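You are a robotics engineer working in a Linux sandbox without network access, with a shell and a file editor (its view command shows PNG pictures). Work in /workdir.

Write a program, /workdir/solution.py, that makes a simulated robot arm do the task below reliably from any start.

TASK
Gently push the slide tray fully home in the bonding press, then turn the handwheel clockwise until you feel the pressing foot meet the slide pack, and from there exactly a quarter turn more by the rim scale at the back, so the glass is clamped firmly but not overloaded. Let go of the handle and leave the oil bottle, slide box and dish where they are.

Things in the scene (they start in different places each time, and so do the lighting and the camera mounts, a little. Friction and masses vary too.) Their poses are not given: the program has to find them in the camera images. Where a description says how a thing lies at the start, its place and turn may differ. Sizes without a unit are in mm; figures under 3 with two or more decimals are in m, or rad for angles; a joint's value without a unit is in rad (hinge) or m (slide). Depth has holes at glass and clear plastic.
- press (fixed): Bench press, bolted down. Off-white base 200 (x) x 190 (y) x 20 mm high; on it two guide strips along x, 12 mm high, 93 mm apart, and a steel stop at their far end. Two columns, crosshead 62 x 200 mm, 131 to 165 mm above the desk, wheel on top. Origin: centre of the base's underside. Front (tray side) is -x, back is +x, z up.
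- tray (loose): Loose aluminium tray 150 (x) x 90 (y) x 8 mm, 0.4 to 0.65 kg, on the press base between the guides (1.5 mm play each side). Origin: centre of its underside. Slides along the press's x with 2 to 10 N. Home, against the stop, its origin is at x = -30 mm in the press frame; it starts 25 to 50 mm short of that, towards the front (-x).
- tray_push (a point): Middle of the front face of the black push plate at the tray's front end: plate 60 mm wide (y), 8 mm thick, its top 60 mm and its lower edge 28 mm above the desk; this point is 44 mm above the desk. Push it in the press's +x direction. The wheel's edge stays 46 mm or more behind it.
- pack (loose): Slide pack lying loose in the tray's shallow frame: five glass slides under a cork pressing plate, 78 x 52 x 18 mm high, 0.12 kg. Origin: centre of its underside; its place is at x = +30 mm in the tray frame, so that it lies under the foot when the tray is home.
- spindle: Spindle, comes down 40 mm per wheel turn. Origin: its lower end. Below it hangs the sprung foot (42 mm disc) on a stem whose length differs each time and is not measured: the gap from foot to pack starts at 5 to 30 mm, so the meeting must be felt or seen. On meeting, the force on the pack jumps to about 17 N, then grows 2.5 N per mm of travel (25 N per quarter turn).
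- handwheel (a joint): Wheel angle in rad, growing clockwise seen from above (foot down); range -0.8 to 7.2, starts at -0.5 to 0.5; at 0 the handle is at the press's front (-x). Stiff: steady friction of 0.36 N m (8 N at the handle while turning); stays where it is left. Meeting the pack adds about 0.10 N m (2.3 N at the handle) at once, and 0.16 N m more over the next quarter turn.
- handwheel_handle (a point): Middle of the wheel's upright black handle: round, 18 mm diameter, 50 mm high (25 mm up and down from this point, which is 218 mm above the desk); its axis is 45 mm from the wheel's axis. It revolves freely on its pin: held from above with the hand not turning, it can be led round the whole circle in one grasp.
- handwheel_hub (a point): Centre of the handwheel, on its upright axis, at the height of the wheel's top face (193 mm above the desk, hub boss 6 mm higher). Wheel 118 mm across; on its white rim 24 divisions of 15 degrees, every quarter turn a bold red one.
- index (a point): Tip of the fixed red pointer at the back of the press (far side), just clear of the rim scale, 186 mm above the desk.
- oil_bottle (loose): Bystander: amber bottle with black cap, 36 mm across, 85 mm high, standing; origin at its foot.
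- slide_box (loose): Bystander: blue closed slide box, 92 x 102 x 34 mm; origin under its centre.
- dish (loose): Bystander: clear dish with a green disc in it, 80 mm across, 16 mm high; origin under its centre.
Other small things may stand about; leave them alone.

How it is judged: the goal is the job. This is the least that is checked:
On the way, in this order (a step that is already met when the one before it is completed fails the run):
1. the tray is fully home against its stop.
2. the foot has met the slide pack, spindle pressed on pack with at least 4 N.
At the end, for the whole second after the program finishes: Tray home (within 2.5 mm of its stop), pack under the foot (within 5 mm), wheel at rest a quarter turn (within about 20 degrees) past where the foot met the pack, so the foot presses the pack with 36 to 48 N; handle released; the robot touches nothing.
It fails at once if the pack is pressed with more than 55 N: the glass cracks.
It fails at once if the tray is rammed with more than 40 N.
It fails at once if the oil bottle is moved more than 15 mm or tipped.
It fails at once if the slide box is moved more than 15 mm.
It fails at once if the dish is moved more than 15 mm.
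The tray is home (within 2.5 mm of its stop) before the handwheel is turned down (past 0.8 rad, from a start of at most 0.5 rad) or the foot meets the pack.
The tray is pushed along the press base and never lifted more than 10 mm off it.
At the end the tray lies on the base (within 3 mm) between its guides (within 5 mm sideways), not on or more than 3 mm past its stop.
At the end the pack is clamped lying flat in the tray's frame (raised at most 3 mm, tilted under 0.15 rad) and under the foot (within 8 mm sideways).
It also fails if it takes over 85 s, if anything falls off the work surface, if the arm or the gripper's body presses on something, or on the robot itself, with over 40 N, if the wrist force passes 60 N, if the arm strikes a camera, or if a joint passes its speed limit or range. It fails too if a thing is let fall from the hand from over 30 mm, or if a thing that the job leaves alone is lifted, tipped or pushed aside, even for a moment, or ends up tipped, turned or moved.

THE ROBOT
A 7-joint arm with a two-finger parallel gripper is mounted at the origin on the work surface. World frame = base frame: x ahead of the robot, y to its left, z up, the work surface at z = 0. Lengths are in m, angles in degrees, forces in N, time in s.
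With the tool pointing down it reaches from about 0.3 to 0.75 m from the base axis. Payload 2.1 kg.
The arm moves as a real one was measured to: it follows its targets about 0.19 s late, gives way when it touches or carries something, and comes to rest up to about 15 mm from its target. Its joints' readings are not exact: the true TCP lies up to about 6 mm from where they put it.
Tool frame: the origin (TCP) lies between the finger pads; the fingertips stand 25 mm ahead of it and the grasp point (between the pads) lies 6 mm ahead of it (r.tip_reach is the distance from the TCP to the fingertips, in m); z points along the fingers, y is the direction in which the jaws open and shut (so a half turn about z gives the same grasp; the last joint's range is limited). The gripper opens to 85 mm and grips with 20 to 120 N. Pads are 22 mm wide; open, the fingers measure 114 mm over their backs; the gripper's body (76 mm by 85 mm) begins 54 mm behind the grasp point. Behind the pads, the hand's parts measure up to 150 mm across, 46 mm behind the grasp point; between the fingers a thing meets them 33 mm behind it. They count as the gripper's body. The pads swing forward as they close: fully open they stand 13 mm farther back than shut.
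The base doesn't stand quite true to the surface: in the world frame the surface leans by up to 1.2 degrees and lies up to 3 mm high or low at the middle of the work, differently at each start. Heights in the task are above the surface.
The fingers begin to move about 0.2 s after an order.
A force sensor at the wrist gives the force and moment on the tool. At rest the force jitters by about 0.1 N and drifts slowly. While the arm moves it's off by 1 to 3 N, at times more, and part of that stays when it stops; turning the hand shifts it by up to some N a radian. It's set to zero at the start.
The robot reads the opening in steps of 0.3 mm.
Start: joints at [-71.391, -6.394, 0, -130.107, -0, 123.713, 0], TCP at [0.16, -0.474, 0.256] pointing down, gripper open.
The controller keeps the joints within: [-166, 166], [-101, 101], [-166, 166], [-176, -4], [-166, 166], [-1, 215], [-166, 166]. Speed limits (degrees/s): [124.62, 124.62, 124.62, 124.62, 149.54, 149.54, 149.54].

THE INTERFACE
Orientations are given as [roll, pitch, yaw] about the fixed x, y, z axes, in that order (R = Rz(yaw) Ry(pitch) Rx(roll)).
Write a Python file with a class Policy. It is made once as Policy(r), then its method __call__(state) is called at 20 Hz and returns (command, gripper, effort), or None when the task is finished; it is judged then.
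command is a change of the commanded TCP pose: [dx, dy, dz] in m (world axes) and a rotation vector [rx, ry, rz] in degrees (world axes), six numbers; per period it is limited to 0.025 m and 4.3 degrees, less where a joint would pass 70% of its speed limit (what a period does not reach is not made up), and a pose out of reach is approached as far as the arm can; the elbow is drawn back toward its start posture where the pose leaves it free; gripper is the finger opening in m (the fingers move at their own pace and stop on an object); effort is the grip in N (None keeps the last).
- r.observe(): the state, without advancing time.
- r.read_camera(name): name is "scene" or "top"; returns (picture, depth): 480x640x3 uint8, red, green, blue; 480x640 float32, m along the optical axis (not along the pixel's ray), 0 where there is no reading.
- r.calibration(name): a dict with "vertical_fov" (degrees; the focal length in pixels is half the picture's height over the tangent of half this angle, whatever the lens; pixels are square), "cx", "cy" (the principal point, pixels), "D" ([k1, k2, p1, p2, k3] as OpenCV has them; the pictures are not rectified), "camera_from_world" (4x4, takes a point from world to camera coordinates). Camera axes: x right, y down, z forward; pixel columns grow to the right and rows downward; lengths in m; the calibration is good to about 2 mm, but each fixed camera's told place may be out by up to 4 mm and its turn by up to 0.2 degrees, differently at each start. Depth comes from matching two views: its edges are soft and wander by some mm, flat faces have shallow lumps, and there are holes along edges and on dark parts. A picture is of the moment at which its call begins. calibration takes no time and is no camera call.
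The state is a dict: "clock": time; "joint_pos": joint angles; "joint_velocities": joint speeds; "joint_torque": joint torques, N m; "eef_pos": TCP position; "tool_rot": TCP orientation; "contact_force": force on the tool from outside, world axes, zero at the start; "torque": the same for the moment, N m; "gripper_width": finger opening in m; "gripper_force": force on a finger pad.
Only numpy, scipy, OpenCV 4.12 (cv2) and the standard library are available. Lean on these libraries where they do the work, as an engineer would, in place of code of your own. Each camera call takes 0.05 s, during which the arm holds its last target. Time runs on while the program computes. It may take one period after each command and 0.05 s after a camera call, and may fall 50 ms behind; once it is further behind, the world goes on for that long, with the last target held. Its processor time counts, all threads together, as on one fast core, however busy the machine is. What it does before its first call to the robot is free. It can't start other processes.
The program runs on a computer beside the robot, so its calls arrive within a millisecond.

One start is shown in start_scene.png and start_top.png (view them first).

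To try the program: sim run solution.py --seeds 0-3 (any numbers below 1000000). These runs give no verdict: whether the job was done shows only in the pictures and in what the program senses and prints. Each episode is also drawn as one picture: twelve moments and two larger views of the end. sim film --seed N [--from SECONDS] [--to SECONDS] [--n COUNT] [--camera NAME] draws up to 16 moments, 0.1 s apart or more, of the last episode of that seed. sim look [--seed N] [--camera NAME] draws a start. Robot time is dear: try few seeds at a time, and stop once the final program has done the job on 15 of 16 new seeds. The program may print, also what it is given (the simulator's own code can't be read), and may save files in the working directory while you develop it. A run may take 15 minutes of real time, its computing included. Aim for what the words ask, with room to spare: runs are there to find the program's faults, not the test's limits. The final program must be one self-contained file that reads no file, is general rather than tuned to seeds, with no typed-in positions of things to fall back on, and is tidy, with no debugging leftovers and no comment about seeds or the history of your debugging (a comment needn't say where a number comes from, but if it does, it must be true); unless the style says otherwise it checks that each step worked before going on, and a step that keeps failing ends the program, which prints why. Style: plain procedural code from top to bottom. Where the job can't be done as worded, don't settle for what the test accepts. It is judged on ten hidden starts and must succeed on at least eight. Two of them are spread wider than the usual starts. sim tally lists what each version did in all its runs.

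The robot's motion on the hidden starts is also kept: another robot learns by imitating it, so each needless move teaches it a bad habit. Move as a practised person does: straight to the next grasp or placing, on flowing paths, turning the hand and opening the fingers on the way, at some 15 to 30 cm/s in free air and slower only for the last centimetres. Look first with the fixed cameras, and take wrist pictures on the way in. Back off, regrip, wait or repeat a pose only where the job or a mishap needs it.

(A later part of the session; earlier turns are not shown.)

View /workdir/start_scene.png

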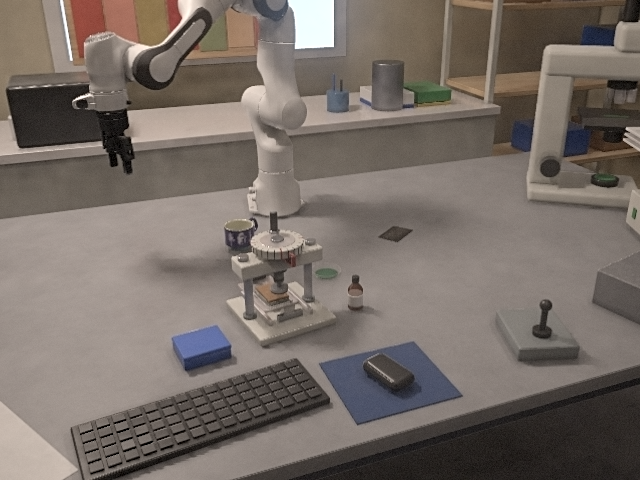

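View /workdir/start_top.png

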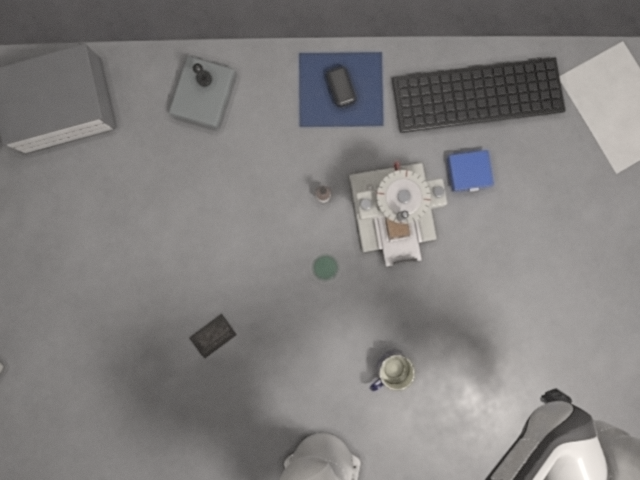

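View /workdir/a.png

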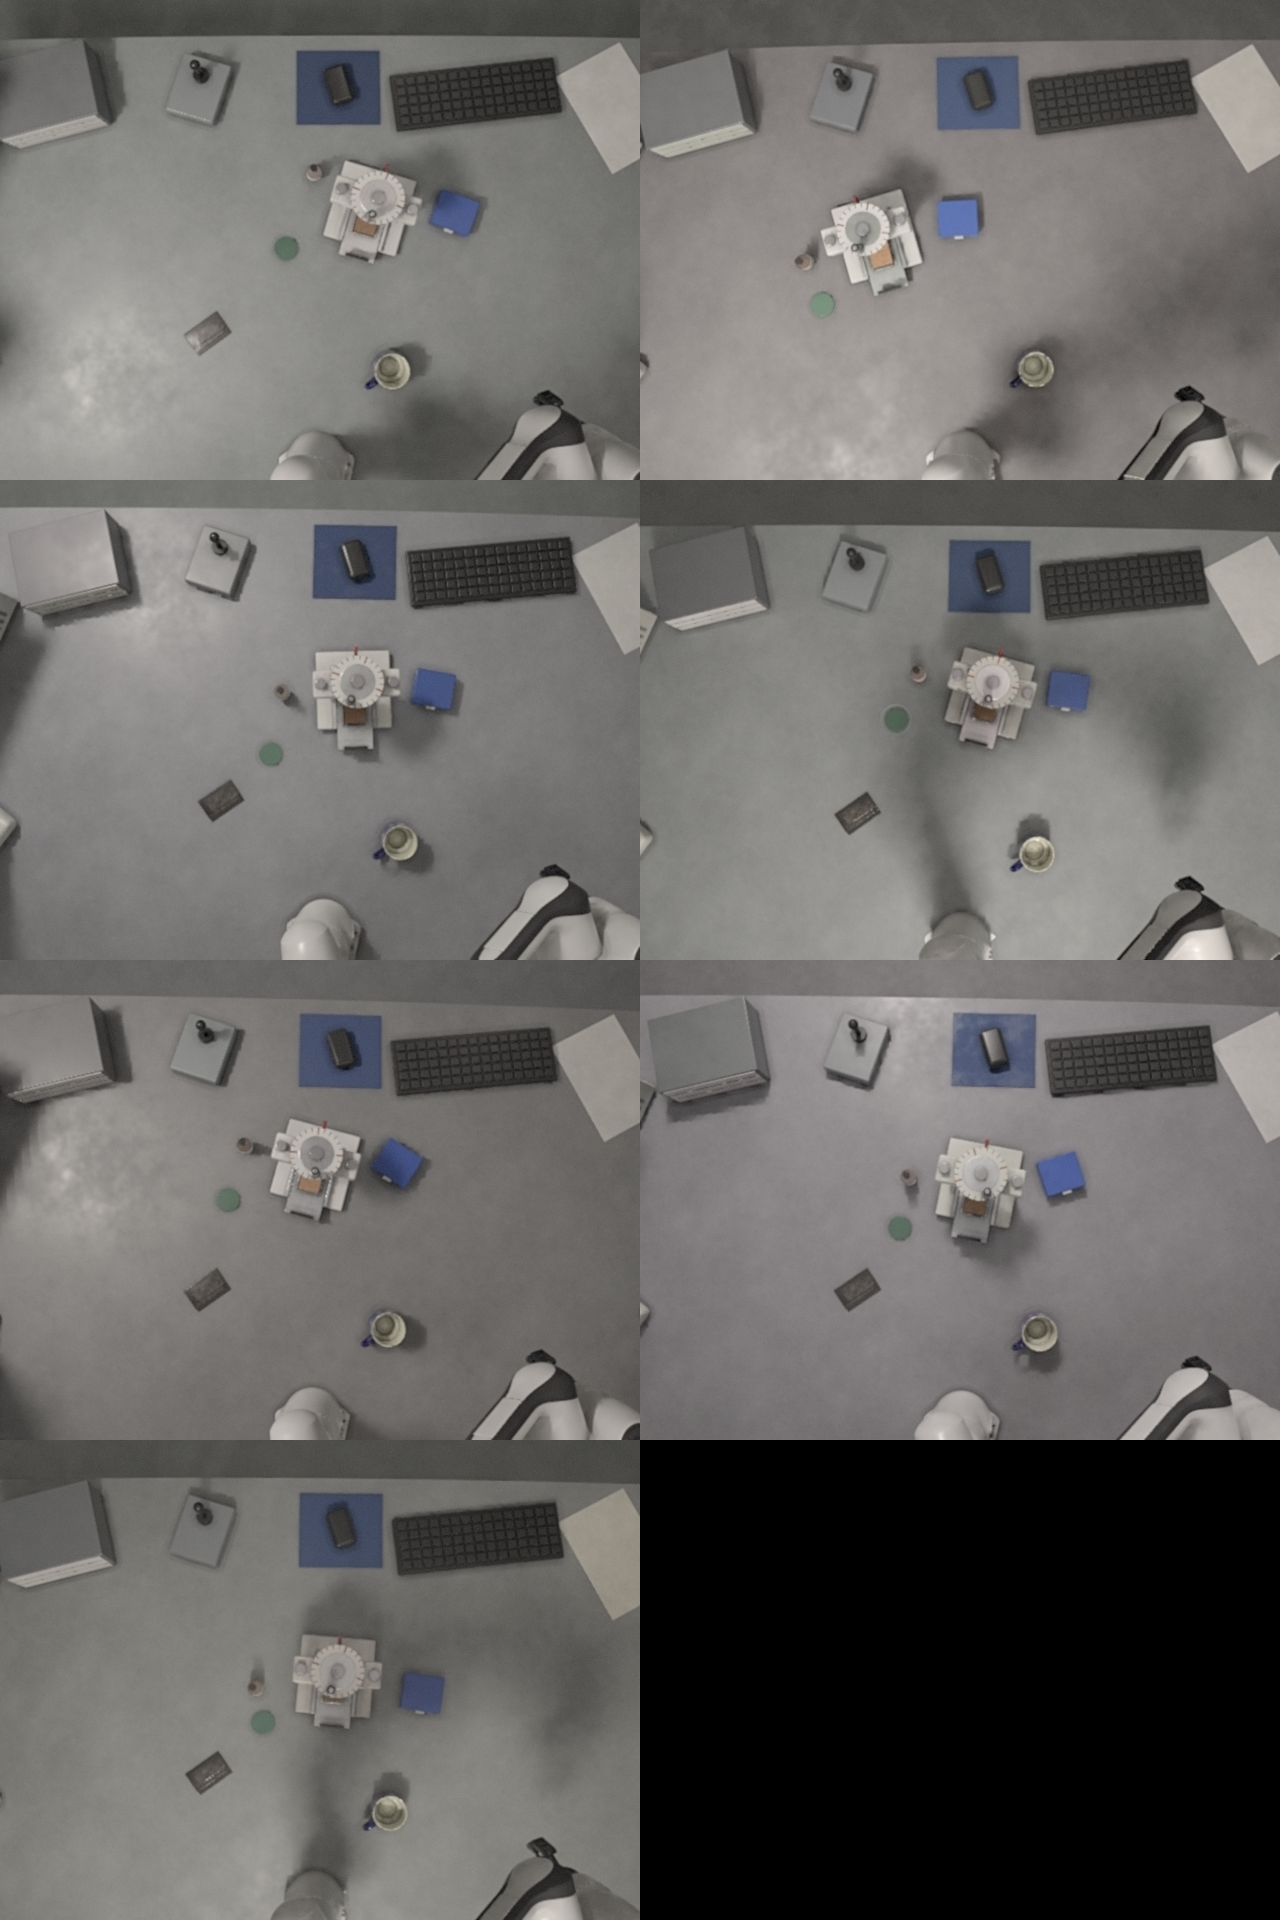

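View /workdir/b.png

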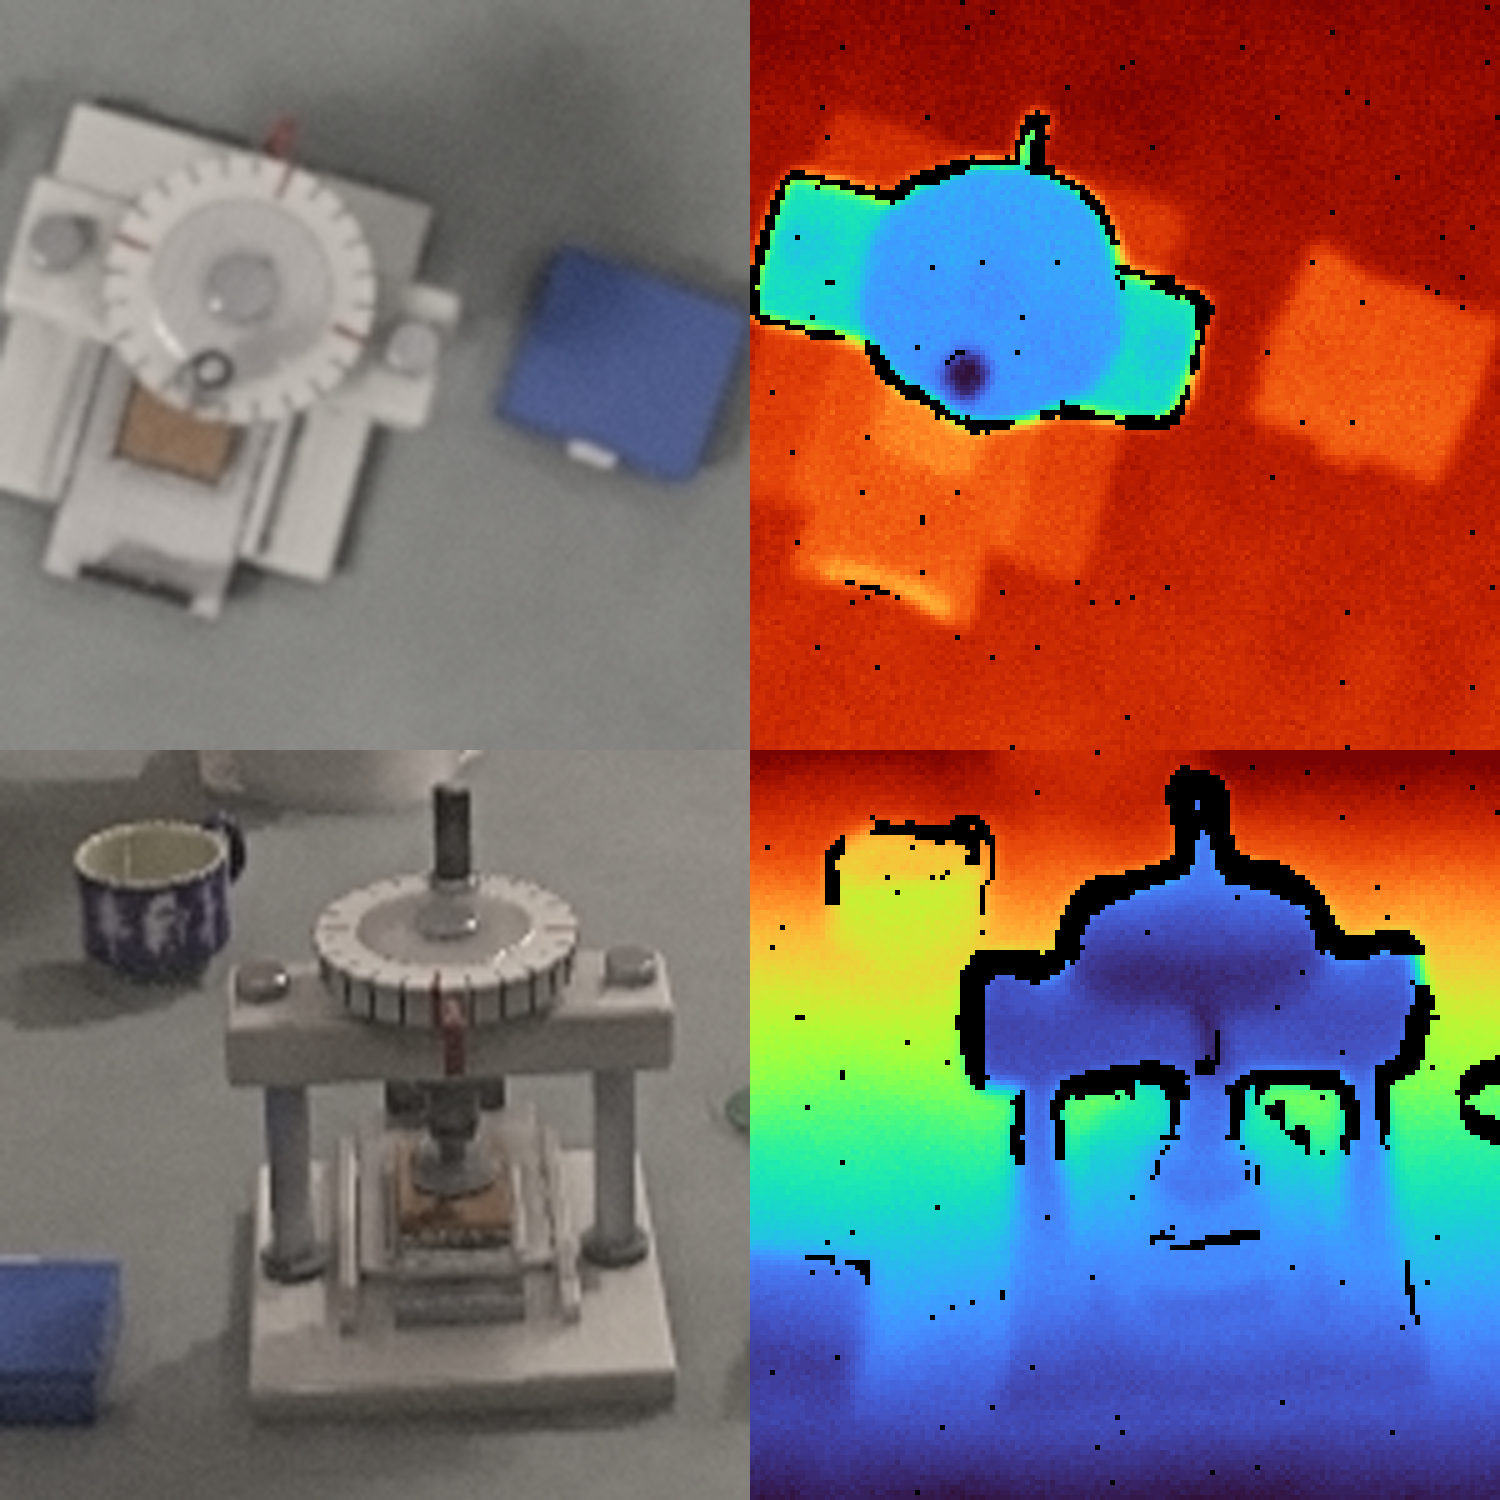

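```bash
cd /workdir; cat > perc.py <<'E'
import numpy as np, cv2
from scipy.optimize import least_squares

WHEEL_R, WHEEL_TOP = 0.059, 0.193
CRANK_R, HANDLE_TOP = 0.045, 0.243
HEAD_TOP = 0.165
PLATE_HOME = -0.105

def intrinsics(cal):
    f = 240.0 / np.tan(np.radians(cal["vertical_fov"]) / 2)
    return np.array([[f, 0, cal["cx"]], [0, f, cal["cy"]], [0, 0, 1.0]])

def pixel_rays(cal):
    u, v = np.meshgrid(np.arange(640.0), np.arange(480.0))
    xy = cv2.undistortPoints(np.stack([u, v], -1).reshape(-1, 1, 2), intrinsics(cal), np.asarray(cal["D"]))
    return np.concatenate([xy.reshape(480, 640, 2), np.ones((480, 640, 1))], -1)

def cloud(depth, cal):
    T = np.linalg.inv(cal["camera_from_world"])
    return (pixel_rays(cal) * depth[..., None]) @ T[:3, :3].T + T[:3, 3]

def project(points, cal):
    T = np.asarray(cal["camera_from_world"])
    uv, _ = cv2.projectPoints(points.reshape(-1, 3), cv2.Rodrigues(T[:3, :3])[0], T[:3, 3], intrinsics(cal), np.asarray(cal["D"]))
    return uv.reshape(points.shape[:-1] + (2,))

def fit_desk(P):
    P = P[(P[:, 0] > 0.15) & (P[:, 0] < 0.85) & (np.abs(P[:, 1]) < 0.5) & (np.abs(P[:, 2]) < 0.03)][::7]
    A = np.c_[P[:, :2], np.ones(len(P))]
    keep = np.ones(len(P), bool)
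    for tol in (0.012, 0.007, 0.005, 0.004):
        c = np.linalg.lstsq(A[keep], P[keep, 2], rcond=None)[0]
        keep = np.abs(A @ c - P[:, 2]) < tol
    z = np.array([-c[0], -c[1], 1.0]); z /= np.linalg.norm(z)
    y = np.cross(z, [1.0, 0, 0]); y /= np.linalg.norm(y)
    return np.column_stack([np.cross(y, z), y, z]), np.array([0, 0, c[2]])
E
cat > v2.py <<'E'
import pickle,glob
from perc import *
rows=[]
for f in sorted(glob.glob('data/g*.pkl')):
    d=pickle.load(open(f,'rb'))
    im,de=d['top'];cal=d['top_cal']
    P=cloud(de,cal)[de>0]
    R,o=fit_desk(P); Q=(P-o)@R
    im2,de2=d['scene'];P2=cloud(de2,d['scene_cal'])[de2>0]; R2,o2=fit_desk(P2)
    print(f,np.degrees(R[:2,2]).round(2),(o[2]-R[0,2]*.55).round(4),np.degrees(R2[:2,2]).round(2),(o2[2]-R2[0,2]*.55).round(4), np.linalg.inv(d['scene_cal']['camera_from_world'])[:3,3])
    m=(abs(Q[:,2]-.193)<.008)&(Q[:,0]>.35)&(Q[:,0]<.8)&(abs(Q[:,1])<.35)
    c=Q[m].mean(0); print(c,m.sum(),np.median(Q[m,2]),Q[m,2].std())
    out=[]
    for z,(i,ca) in ((.193,(im,cal)),(.193,(im2,d['scene_cal'])),(.06,(im,cal))):
        g=np.linspace(.17,-.17,425); X,Y=np.meshgrid(g,g,indexing='ij')
        W=np.stack([X+c[0],Y+c[1],X*0+z],-1)@R.T+o
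        uv=project(W,ca).astype('f4')
        out.append(cv2.remap(i[...,::-1],uv,None,cv2.INTER_CUBIC))
    rows.append(np.hstack(out))
cv2.imwrite('a.png',np.vstack(rows[:4]))
o=[]
for f in sorted(glob.glob('data/g*.pkl')):
    d=pickle.load(open(f,'rb'))
    im,de=d['top'];cal=d['top_cal']
    Q=cloud(de,cal)[de>0]
    m=(abs(Q[:,2]-.193)<.015)&(Q[:,0]>.35)&(Q[:,0]<.8)&(abs(Q[:,1])<.35)
    c=Q[m].mean(0);c[2]=.09
    u,v=project(c,d['scene_cal']).astype(int)
    o.append(cv2.resize(d['scene'][0][v-55:v+45,u-40:u+40,::-1],None,fx=6,fy=6,interpolation=cv2.INTER_CUBIC))
o.append(o[0]*0)
cv2.imwrite('b.png',np.vstack([np.hstack(o[:4]),np.hstack(o[4:])]))
E
python3 v2.py
```

View /workdir/a.png

View /workdir/b.png

```text
data/g0.pkl [ 0.01 -0.7 ] 0.0017 [ 0.22 -0.84] 0.0094 [ 1.85937222 -0.54924559  0.81354364]
[ 0.63281383 -0.13899278  0.19303407] 1812 0.19308053426173635 0.0028850289956986338
data/g1.pkl [ 1.05 -0.2 ] 0.0001 [ 0.92 -0.1 ] -0.0035 [ 1.87375816 -0.561307    0.75948227]
[0.56692051 0.21610567 0.19320077] 1731 0.19326231413382014 0.003116706162716582
data/g2.pkl [-1.14 -0.22] 0.0051 [-1.34 -0.29] -0.0037 [ 1.86139879 -0.55619863  0.82698395]
[ 0.6088948  -0.06626566  0.19268451] 1799 0.19264567549217212 0.0029042881566971913
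data/g3.pkl [0.71 0.24] 0.0024 [0.78 0.15] 0.0056 [ 1.88478334 -0.52298811  0.79331202]
[ 0.62935743 -0.06634216  0.19278277] 1728 0.19276003657688004 0.0030338126659591666
data/g4.pkl [-0.3  -0.77] -0.0005 [-0.18 -1.06] -0.0013 [ 1.87620018 -0.54675684  0.80172569]
[0.6455456  0.00197972 0.19379975] 1703 0.19386408386004716 0.0030231440288590976
data/g5.pkl [-0.68 -0.87] -0.0026 [-0.36 -1.  ] 0.0066 [ 1.8465286  -0.57169177  0.7840689 ]
[ 0.59530601 -0.0332485   0.19347613] 1787 0.19358445606717364 0.003000468844155678
data/g6.pkl [ 0.82 -0.  ] 0.0044 [ 0.91 -0.21] 0.0044 [ 1.87170121 -0.5504241   0.79189154]
[ 0.56520374 -0.05243424  0.19344302] 1869 0.19358343135990932 0.0029087470951813642
```

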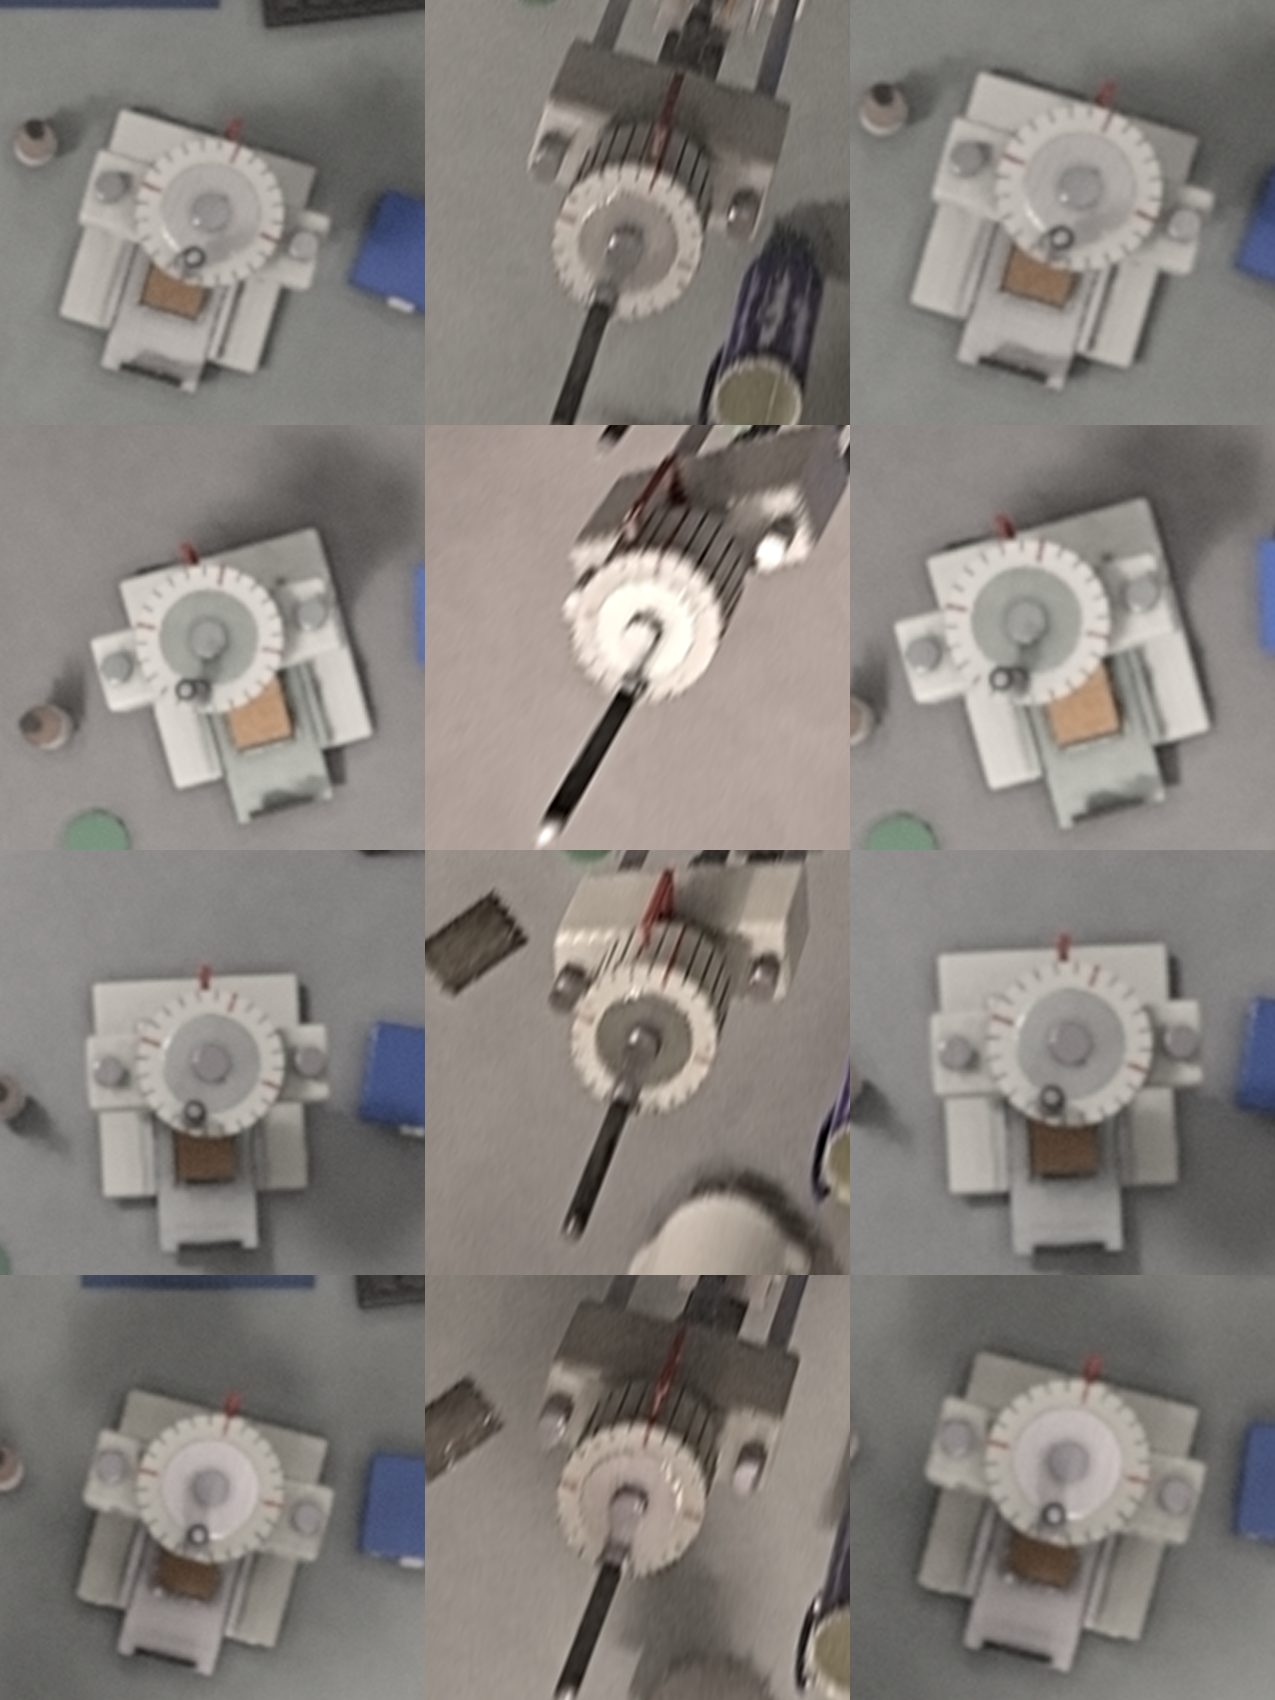

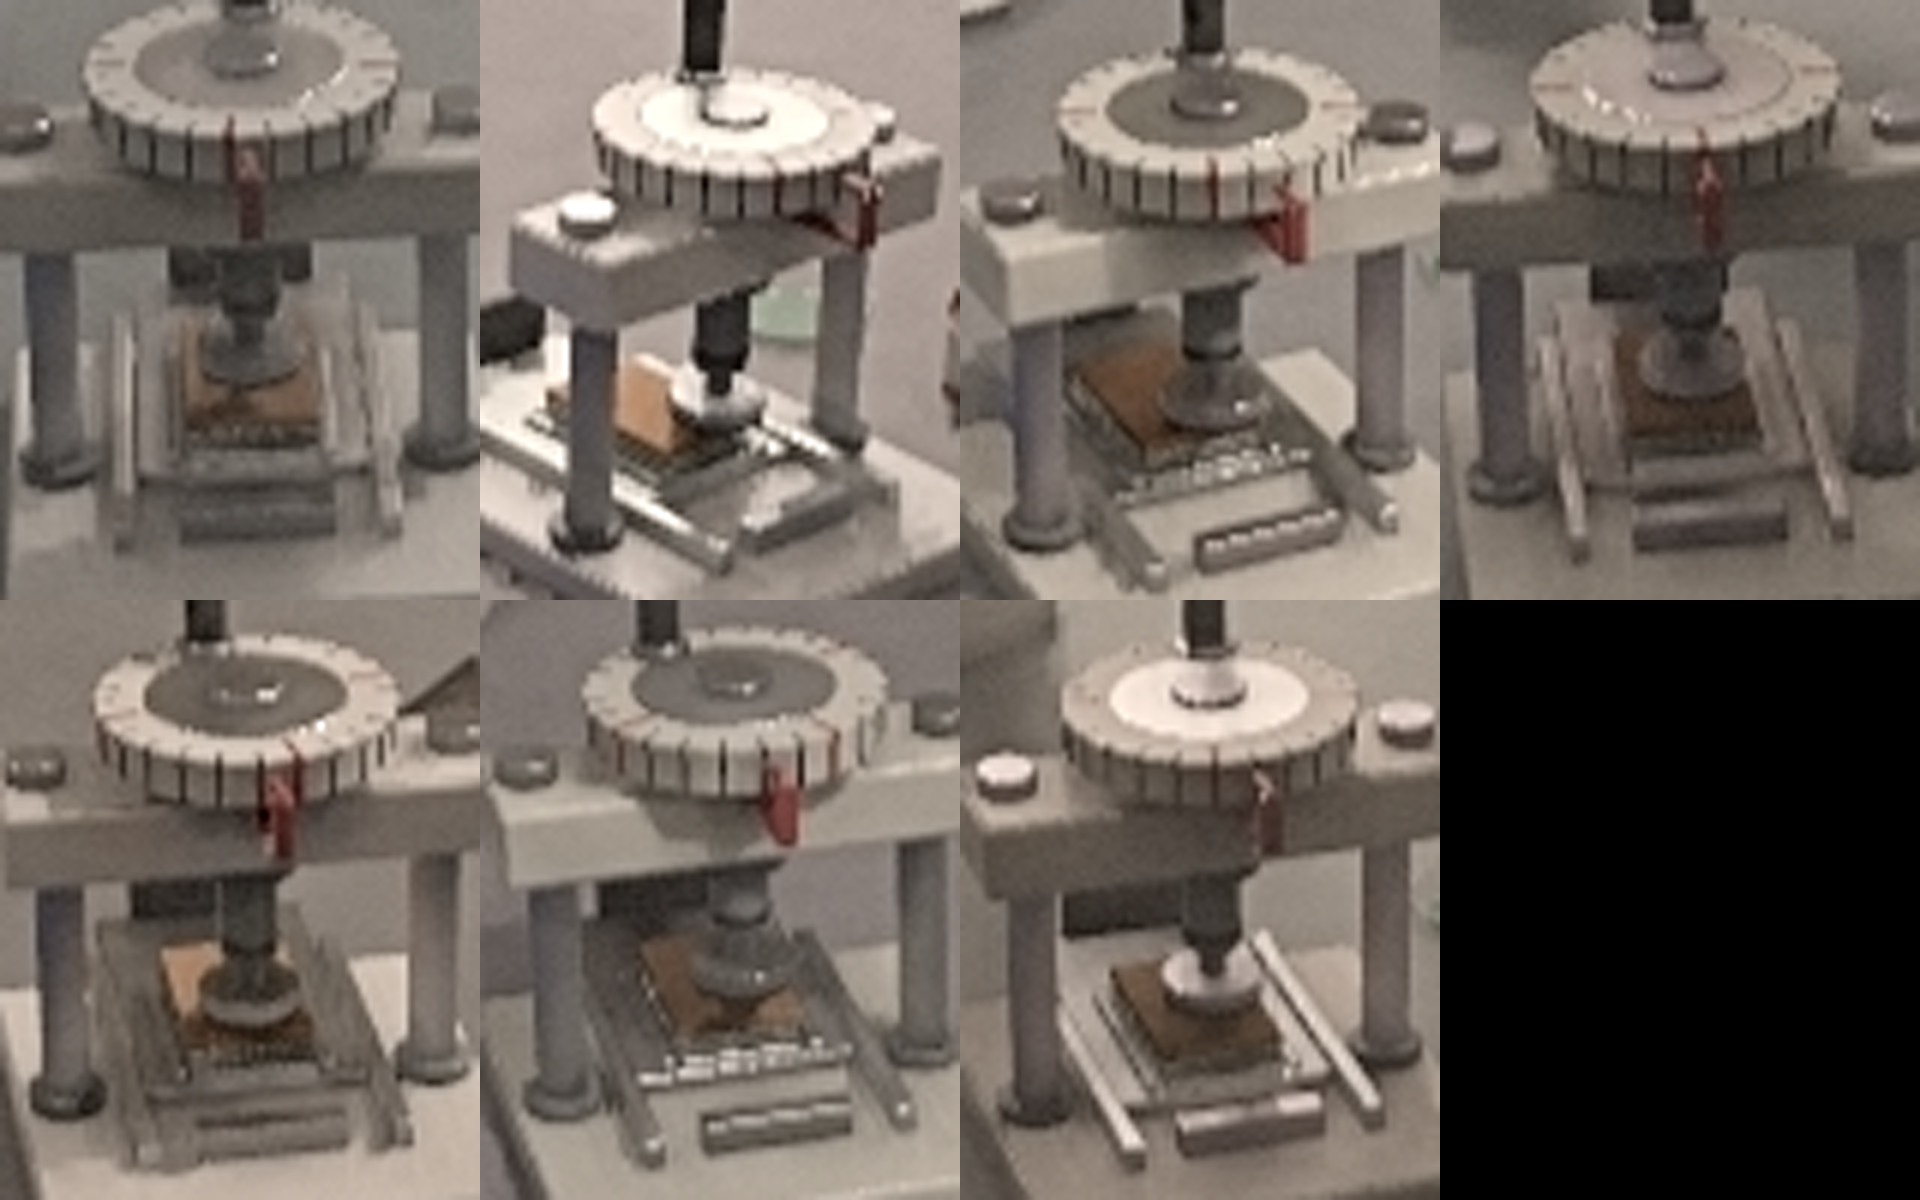

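```bash
cd /workdir; cat >> perc.py <<'E'

def fit_circle(xy, radius, guess):
    return least_squares(lambda c: np.linalg.norm(xy - c, axis=1) - radius, guess, loss="soft_l1", f_scale=0.002).x

def find_press(depth, cal):
    P = cloud(depth, cal)
    Rd, od = fit_desk(P[depth > 0])
    Q = (P - od) @ Rd
    Q[depth <= 0] = -1.0
    level = (np.abs(Q[..., 2] - WHEEL_TOP) < 0.012).astype(np.uint8)
    n, labels, stats, _ = cv2.connectedComponentsWithStats(level)
    tall = Q[Q[..., 2] > HEAD_TOP - 0.015]
    for k in 1 + np.argsort(-stats[1:, cv2.CC_STAT_AREA])[:8]:
        xy = Q[labels == k][:, :2].astype(np.float32)
        centre, radius = cv2.minEnclosingCircle(xy)
        if abs(radius - WHEEL_R) > 0.012 or len(xy) < 600:
            continue
        hub = fit_circle(cv2.convexHull(xy)[:, 0].astype(float), WHEEL_R, centre)
        d = np.linalg.norm(tall[:, :2] - hub, axis=1)
        head = tall[(d > WHEEL_R + 0.006) & (d < 0.115) & (tall[:, 2] < WHEEL_TOP - 0.01), :2] - hub
        handle = tall[(d < WHEEL_R) & (tall[:, 2] > WHEEL_TOP + 0.022), :2] - hub
        if len(head) < 200 or len(handle) < 5:
            continue
        across = np.linalg.eigh(head.T @ head)[1][:, 1]
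        head = head[np.abs(head @ across) > 0.045]
        box = cv2.boxPoints(cv2.minAreaRect((head * 1000).astype(np.float32))) / 1000
        across = max(box[1] - box[0], box[2] - box[1], key=np.linalg.norm)
        ahead = np.array([across[1], -across[0]]) / np.linalg.norm(across)
        if ahead @ handle.mean(0) > 0:
            ahead = -ahead
        R = Rd @ np.array([[ahead[0], -ahead[1], 0], [ahead[1], ahead[0], 0], [0, 0, 1]])
        o = od + Rd @ np.r_[hub, 0]
        L = (P[depth > 0] - o) @ R
        plate = L[(L[:, 0] < PLATE_HOME + 0.015) & (L[:, 0] > PLATE_HOME - 0.065) & (np.abs(L[:, 1]) < 0.025) & (L[:, 2] > 0.042) & (L[:, 2] < 0.07)]
        h = (Rd @ np.r_[handle.mean(0), 0]) @ R
        dbg=(box.mean(0).round(4), np.linalg.norm(h).round(4), len(plate), len(handle))
        return R, o, np.arctan2(h[1], -h[0]), np.median(plate[:, 0]) - 0.004, dbg
E
cat > v3.py <<'E'
import pickle,glob,time
from perc import *
for f in sorted(glob.glob('data/g*.pkl')):
    d=pickle.load(open(f,'rb'));t=time.time()
    R,o,a,p,dbg=find_press(d['top'][1],d['top_cal'])
    print(o.round(4),np.degrees(np.arctan2(R[1,0],R[0,0])).round(1),round(a,3),round(p,4),dbg,round(time.time()-t,2))
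E
python3 v3.py
cat > body1.py <<'E'

import pickle
from scipy.spatial.transform import Rotation as Rot
DT=0.05
LOG=[];IMG=[]
class Arm: pass
def step(a,p,R,w,eff=None,tag=''):
    d=p-a.cmd; n=np.linalg.norm(d)
    if n>0.02: d*=0.02/n
    rv=(R*a.rot.inv()).as_rotvec(); n=np.linalg.norm(rv)
    if n>0.06: rv*=0.06/n
    a.cmd=a.cmd+d; a.rot=Rot.from_rotvec(rv)*a.rot
    a.s=yield (np.r_[d,np.degrees(rv)],w,eff)
    LOG.append(dict(a.s,cmd=a.cmd.copy(),rot=a.rot.as_quat(),tag=tag))
def bez(P,u):
    P=np.array(P)
    while len(P)>1: P=P[:-1]*(1-u)+P[1:]*u
    return P[0]
def move(a,P,R,T,w,tag):
    R0=a.rot; rv=(R*R0.inv()).as_rotvec(); P=[a.cmd.copy()]+P
    n=int(T/DT)
    for i in range(1,n+1):
        u=i/n; u=u*u*(3-2*u)
        yield from step(a,bez(P,u),Rot.from_rotvec(rv*u)*R0,w,tag=tag)
def job(r,a):
    a.s=r.observe(); a.cmd=np.array(a.s['eef_pos']); a.rot=Rot.from_euler('xyz',a.s['tool_rot'],degrees=True)
    cal=r.calibration('top'); R,o,ang,plate,dbg=find_press(r.read_camera('top')[1],cal)
    a.meta=dict(R=R,o=o,ang=ang,plate=plate,cal=r.calibration('scene'))
    W=lambda *p:o+R@np.array(p)
    down=Rot.from_matrix(R)*Rot.from_euler('x',180,degrees=True)
    tilt=Rot.from_matrix(R)*Rot.from_euler('y',-12,degrees=True)*Rot.from_euler('x',180,degrees=True)
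    tip=tilt.apply([0.011,0,0.025])
    pre=W(plate-0.025,0,0.046)-tip
    yield from move(a,[pre+R@[-.05,0,.22],pre+R@[-.02,0,.08],pre],tilt,3.2,0.0,'go')
    for i in range(10): yield from step(a,pre,tilt,0,tag='hold')
    for i in range(140):
        yield from step(a,a.cmd+R[:,0]*0.03*DT,tilt,0,tag='push')
        if -a.s['contact_force']@R[:,0]>18: break
    for i in range(6): yield from step(a,a.cmd,tilt,0,tag='hold')
    print('home',(a.s['eef_pos']+Rot.from_euler('xyz',a.s['tool_rot'],degrees=True).apply([.011,0,.025])-o)@R)
    H=lambda t,z=0.235:W(-CRANK_R*np.cos(t),CRANK_R*np.sin(t),z)
    g=H(ang)
    yield from move(a,[a.cmd+R@[-.06,0,.02],g+R@[-.12,0,.05],g+R@[-.02,0,.03],g],down,2.2,0.06,'up')
    for i in range(20):
        yield from step(a,a.cmd+(g-a.s['eef_pos'])*(0.15 if i>4 else 0),down,0.06,tag='settle')
    for i in range(20): yield from step(a,a.cmd,down,0.0,60,tag='close')
    off=a.cmd-g; t=ang; t0=a.s['clock']; base=None
    for i in range(400):
        t=ang+(a.s['clock']-t0)*0.5
        yield from step(a,H(t)+off,down,0.0,60,tag='turn')
        if i%5==0: IMG.append((r.observe()['clock'],r.read_camera('scene')[0]))
        if np.linalg.norm(a.s['contact_force'])>35 or t>6.6: break
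        q=(a.s['eef_pos']-o)@R; th=np.arctan2(q[1],-q[0])
        if -a.s['contact_force']@R@[np.sin(th),np.cos(th),0]>15.5: break
    for i in range(10): yield from step(a,a.cmd,down,0.0,60,tag='hold2')
    for i in range(15): yield from step(a,a.cmd,down,0.06,tag='open')
class Policy:
    def __init__(s,r):
        s.a=Arm(); s.g=job(r,s.a); s.first=True
    def __call__(s,st):
        try:
            if s.first: s.first=False; return next(s.g)
            return s.g.send(st)
        except StopIteration:
            pickle.dump((LOG,IMG,s.a.meta),open('/workdir/data/e%03d.pkl'%round(s.a.meta['o'][0]*1000),'wb')); return None
E
cat perc.py body1.py > e1.py; sim run e1.py --seeds 0-1; ls data pics
```

```text
[ 6.332e-01 -1.404e-01 -1.000e-04] -16.3 0.117 -0.1347 (array([-0.0009,  0.0036], dtype=float32), np.float64(0.0471), 72, 68) 0.08
[5.68e-01 2.20e-01 5.00e-04] 16.3 0.41 -0.1487 (array([0.007 , 0.0026], dtype=float32), np.float64(0.0462), 46, 60) 0.05
[ 0.6093 -0.0663  0.006 ] 3.2 0.392 -0.1524 (array([-0.002 ,  0.0007], dtype=float32), np.float64(0.0475), 53, 61) 0.04
[ 0.6299 -0.0668  0.0017] -14.9 0.004 -0.1394 (array([-0.003 , -0.0004], dtype=float32), np.float64(0.0477), 59, 51) 0.04
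[ 6.465e-01 -2.000e-04  0.000e+00] -13.6 -0.11 -0.1396 (array([-0.0013,  0.0039], dtype=float32), np.float64(0.0482), 60, 67) 0.04
[ 0.5945 -0.0335 -0.0026] -9.6 -0.42 -0.1477 (array([-0.0019,  0.0033], dtype=float32), np.float64(0.0461), 50, 62) 0.04
[ 0.5625 -0.0524  0.0042] -4.4 0.279 -0.1259 (array([0.0001, 0.0008], dtype=float32), np.float64(0.0448), 57, 51) 0.04
seed 0: ran (26.95 s)
  peaks (forces smoothed over 0.04 s; joint_speed as a share of its limit): {'wrist_N': 26.76, 'joint_speed': 0.31}
  printed:
    home [-0.10752129 -0.00186668  0.04801947]
seed 1: ran (22.05 s)
  peaks (forces smoothed over 0.04 s; joint_speed as a share of its limit): {'wrist_N': 24.72, 'joint_speed': 0.45}
  printed:
    home [-0.10010047 -0.00406147  0.04754726]
seed 0 drawn, picture: /workdir/pics/film_10_0.png
seed 1 drawn, picture: /workdir/pics/film_10_1.png
2 run
data:
e566.pkl
e635.pkl
g0.pkl
g1.pkl
g2.pkl
g3.pkl
g4.pkl
g5.pkl
g6.pkl

pics:
film_10_0.png
film_10_1.png
```

```bash
cd /workdir; cat > pl.py <<'E'
import numpy as np,cv2
C=[(0,0,220),(0,150,0),(220,0,0),(0,160,200),(160,0,160),(0,0,0)]
def panel(x,ys,title,w=900,h=260,yl=None):
    im=np.full((h,w,3),255,'u1'); x=np.array(x); ys=[np.array(y,float) for y in ys]
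    lo,hi=yl or (min(np.nanmin(y) for y in ys),max(np.nanmax(y) for y in ys)); hi+=1e-9
    X=lambda v:(45+(v-x.min())/(np.ptp(x)+1e-9)*(w-50)); Y=lambda v:h-18-(v-lo)/(hi-lo)*(h-36)
    def ticks(a,b,n):
        s=10**np.floor(np.log10((b-a)/n)); s*=[k for k in(1,2,5,10) if (b-a)/(s*k)<=n][0]; return np.arange(np.ceil(a/s)*s,b,s)
    for t in ticks(lo,hi,10): cv2.line(im,(45,int(Y(t))),(w,int(Y(t))),(225,)*3); cv2.putText(im,'%g'%round(t,6),(0,int(Y(t))+4),0,.4,(0,0,0))
    for t in ticks(x.min(),x.max(),16): cv2.line(im,(int(X(t)),15),(int(X(t)),h-15),(225,)*3); cv2.putText(im,'%g'%round(t,6),(int(X(t))-8,h-3),0,.4,(0,0,0))
    for y,c in zip(ys,C):
        m=np.isfinite(y); cv2.polylines(im,[np.c_[X(x[m]),Y(y[m])].astype('i4')],False,c,1,cv2.LINE_AA)
    cv2.putText(im,title,(50,12),0,.45,(0,0,0)); return im
E
cat > a1.py <<'E'
import pickle,sys
from pl import *
from scipy.spatial.transform import Rotation as Rot
cols=[]
for f in sys.argv[1:]:
    L,I,m=pickle.load(open(f,'rb')); R,o=m['R'],m['o']
    A=lambda k:np.array([l[k] for l in L])
    t=A('clock');p=(A('eef_pos')-o)@R;c=(A('cmd')-o)@R;F=A('contact_force')@R;M=A('torque')@R
    re=(Rot.from_euler('xyz',A('tool_rot'),degrees=True)*Rot.from_quat(A('rot')).inv()).as_rotvec(degrees=True)
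    k=np.isin(A('tag'),['turn','hold2']);th=np.unwrap(np.arctan2(p[k,1],-p[k,0]))
    T=np.c_[np.sin(th),np.cos(th),0*th];N=np.c_[-np.cos(th),np.sin(th),0*th]
    d=np.degrees(th)
    cols.append(np.vstack([panel(t,(p-c).T*1000,'pos-cmd'),panel(t,F.T,'F'),panel(t,re.T,'rot err'),panel(t,M.T,'M'),
      panel(d,[-(F[k]*T).sum(1),(F[k]*N).sum(1),F[k,2]],'Ft Fr Fz'),panel(d,[np.hypot(*p[k,:2].T)*1000-45,p[k,2]*1000-235,A('gripper_width')[k]*1000-18],'r z w'),panel(t[k],[np.gradient(d,t[k])],'speed')]))
cv2.imwrite('a.png',np.hstack(cols))
E
python3 a1.py data/e635.pkl data/e566.pkl
```

View /workdir/a.png

View /workdir/pics/film_10_0.png

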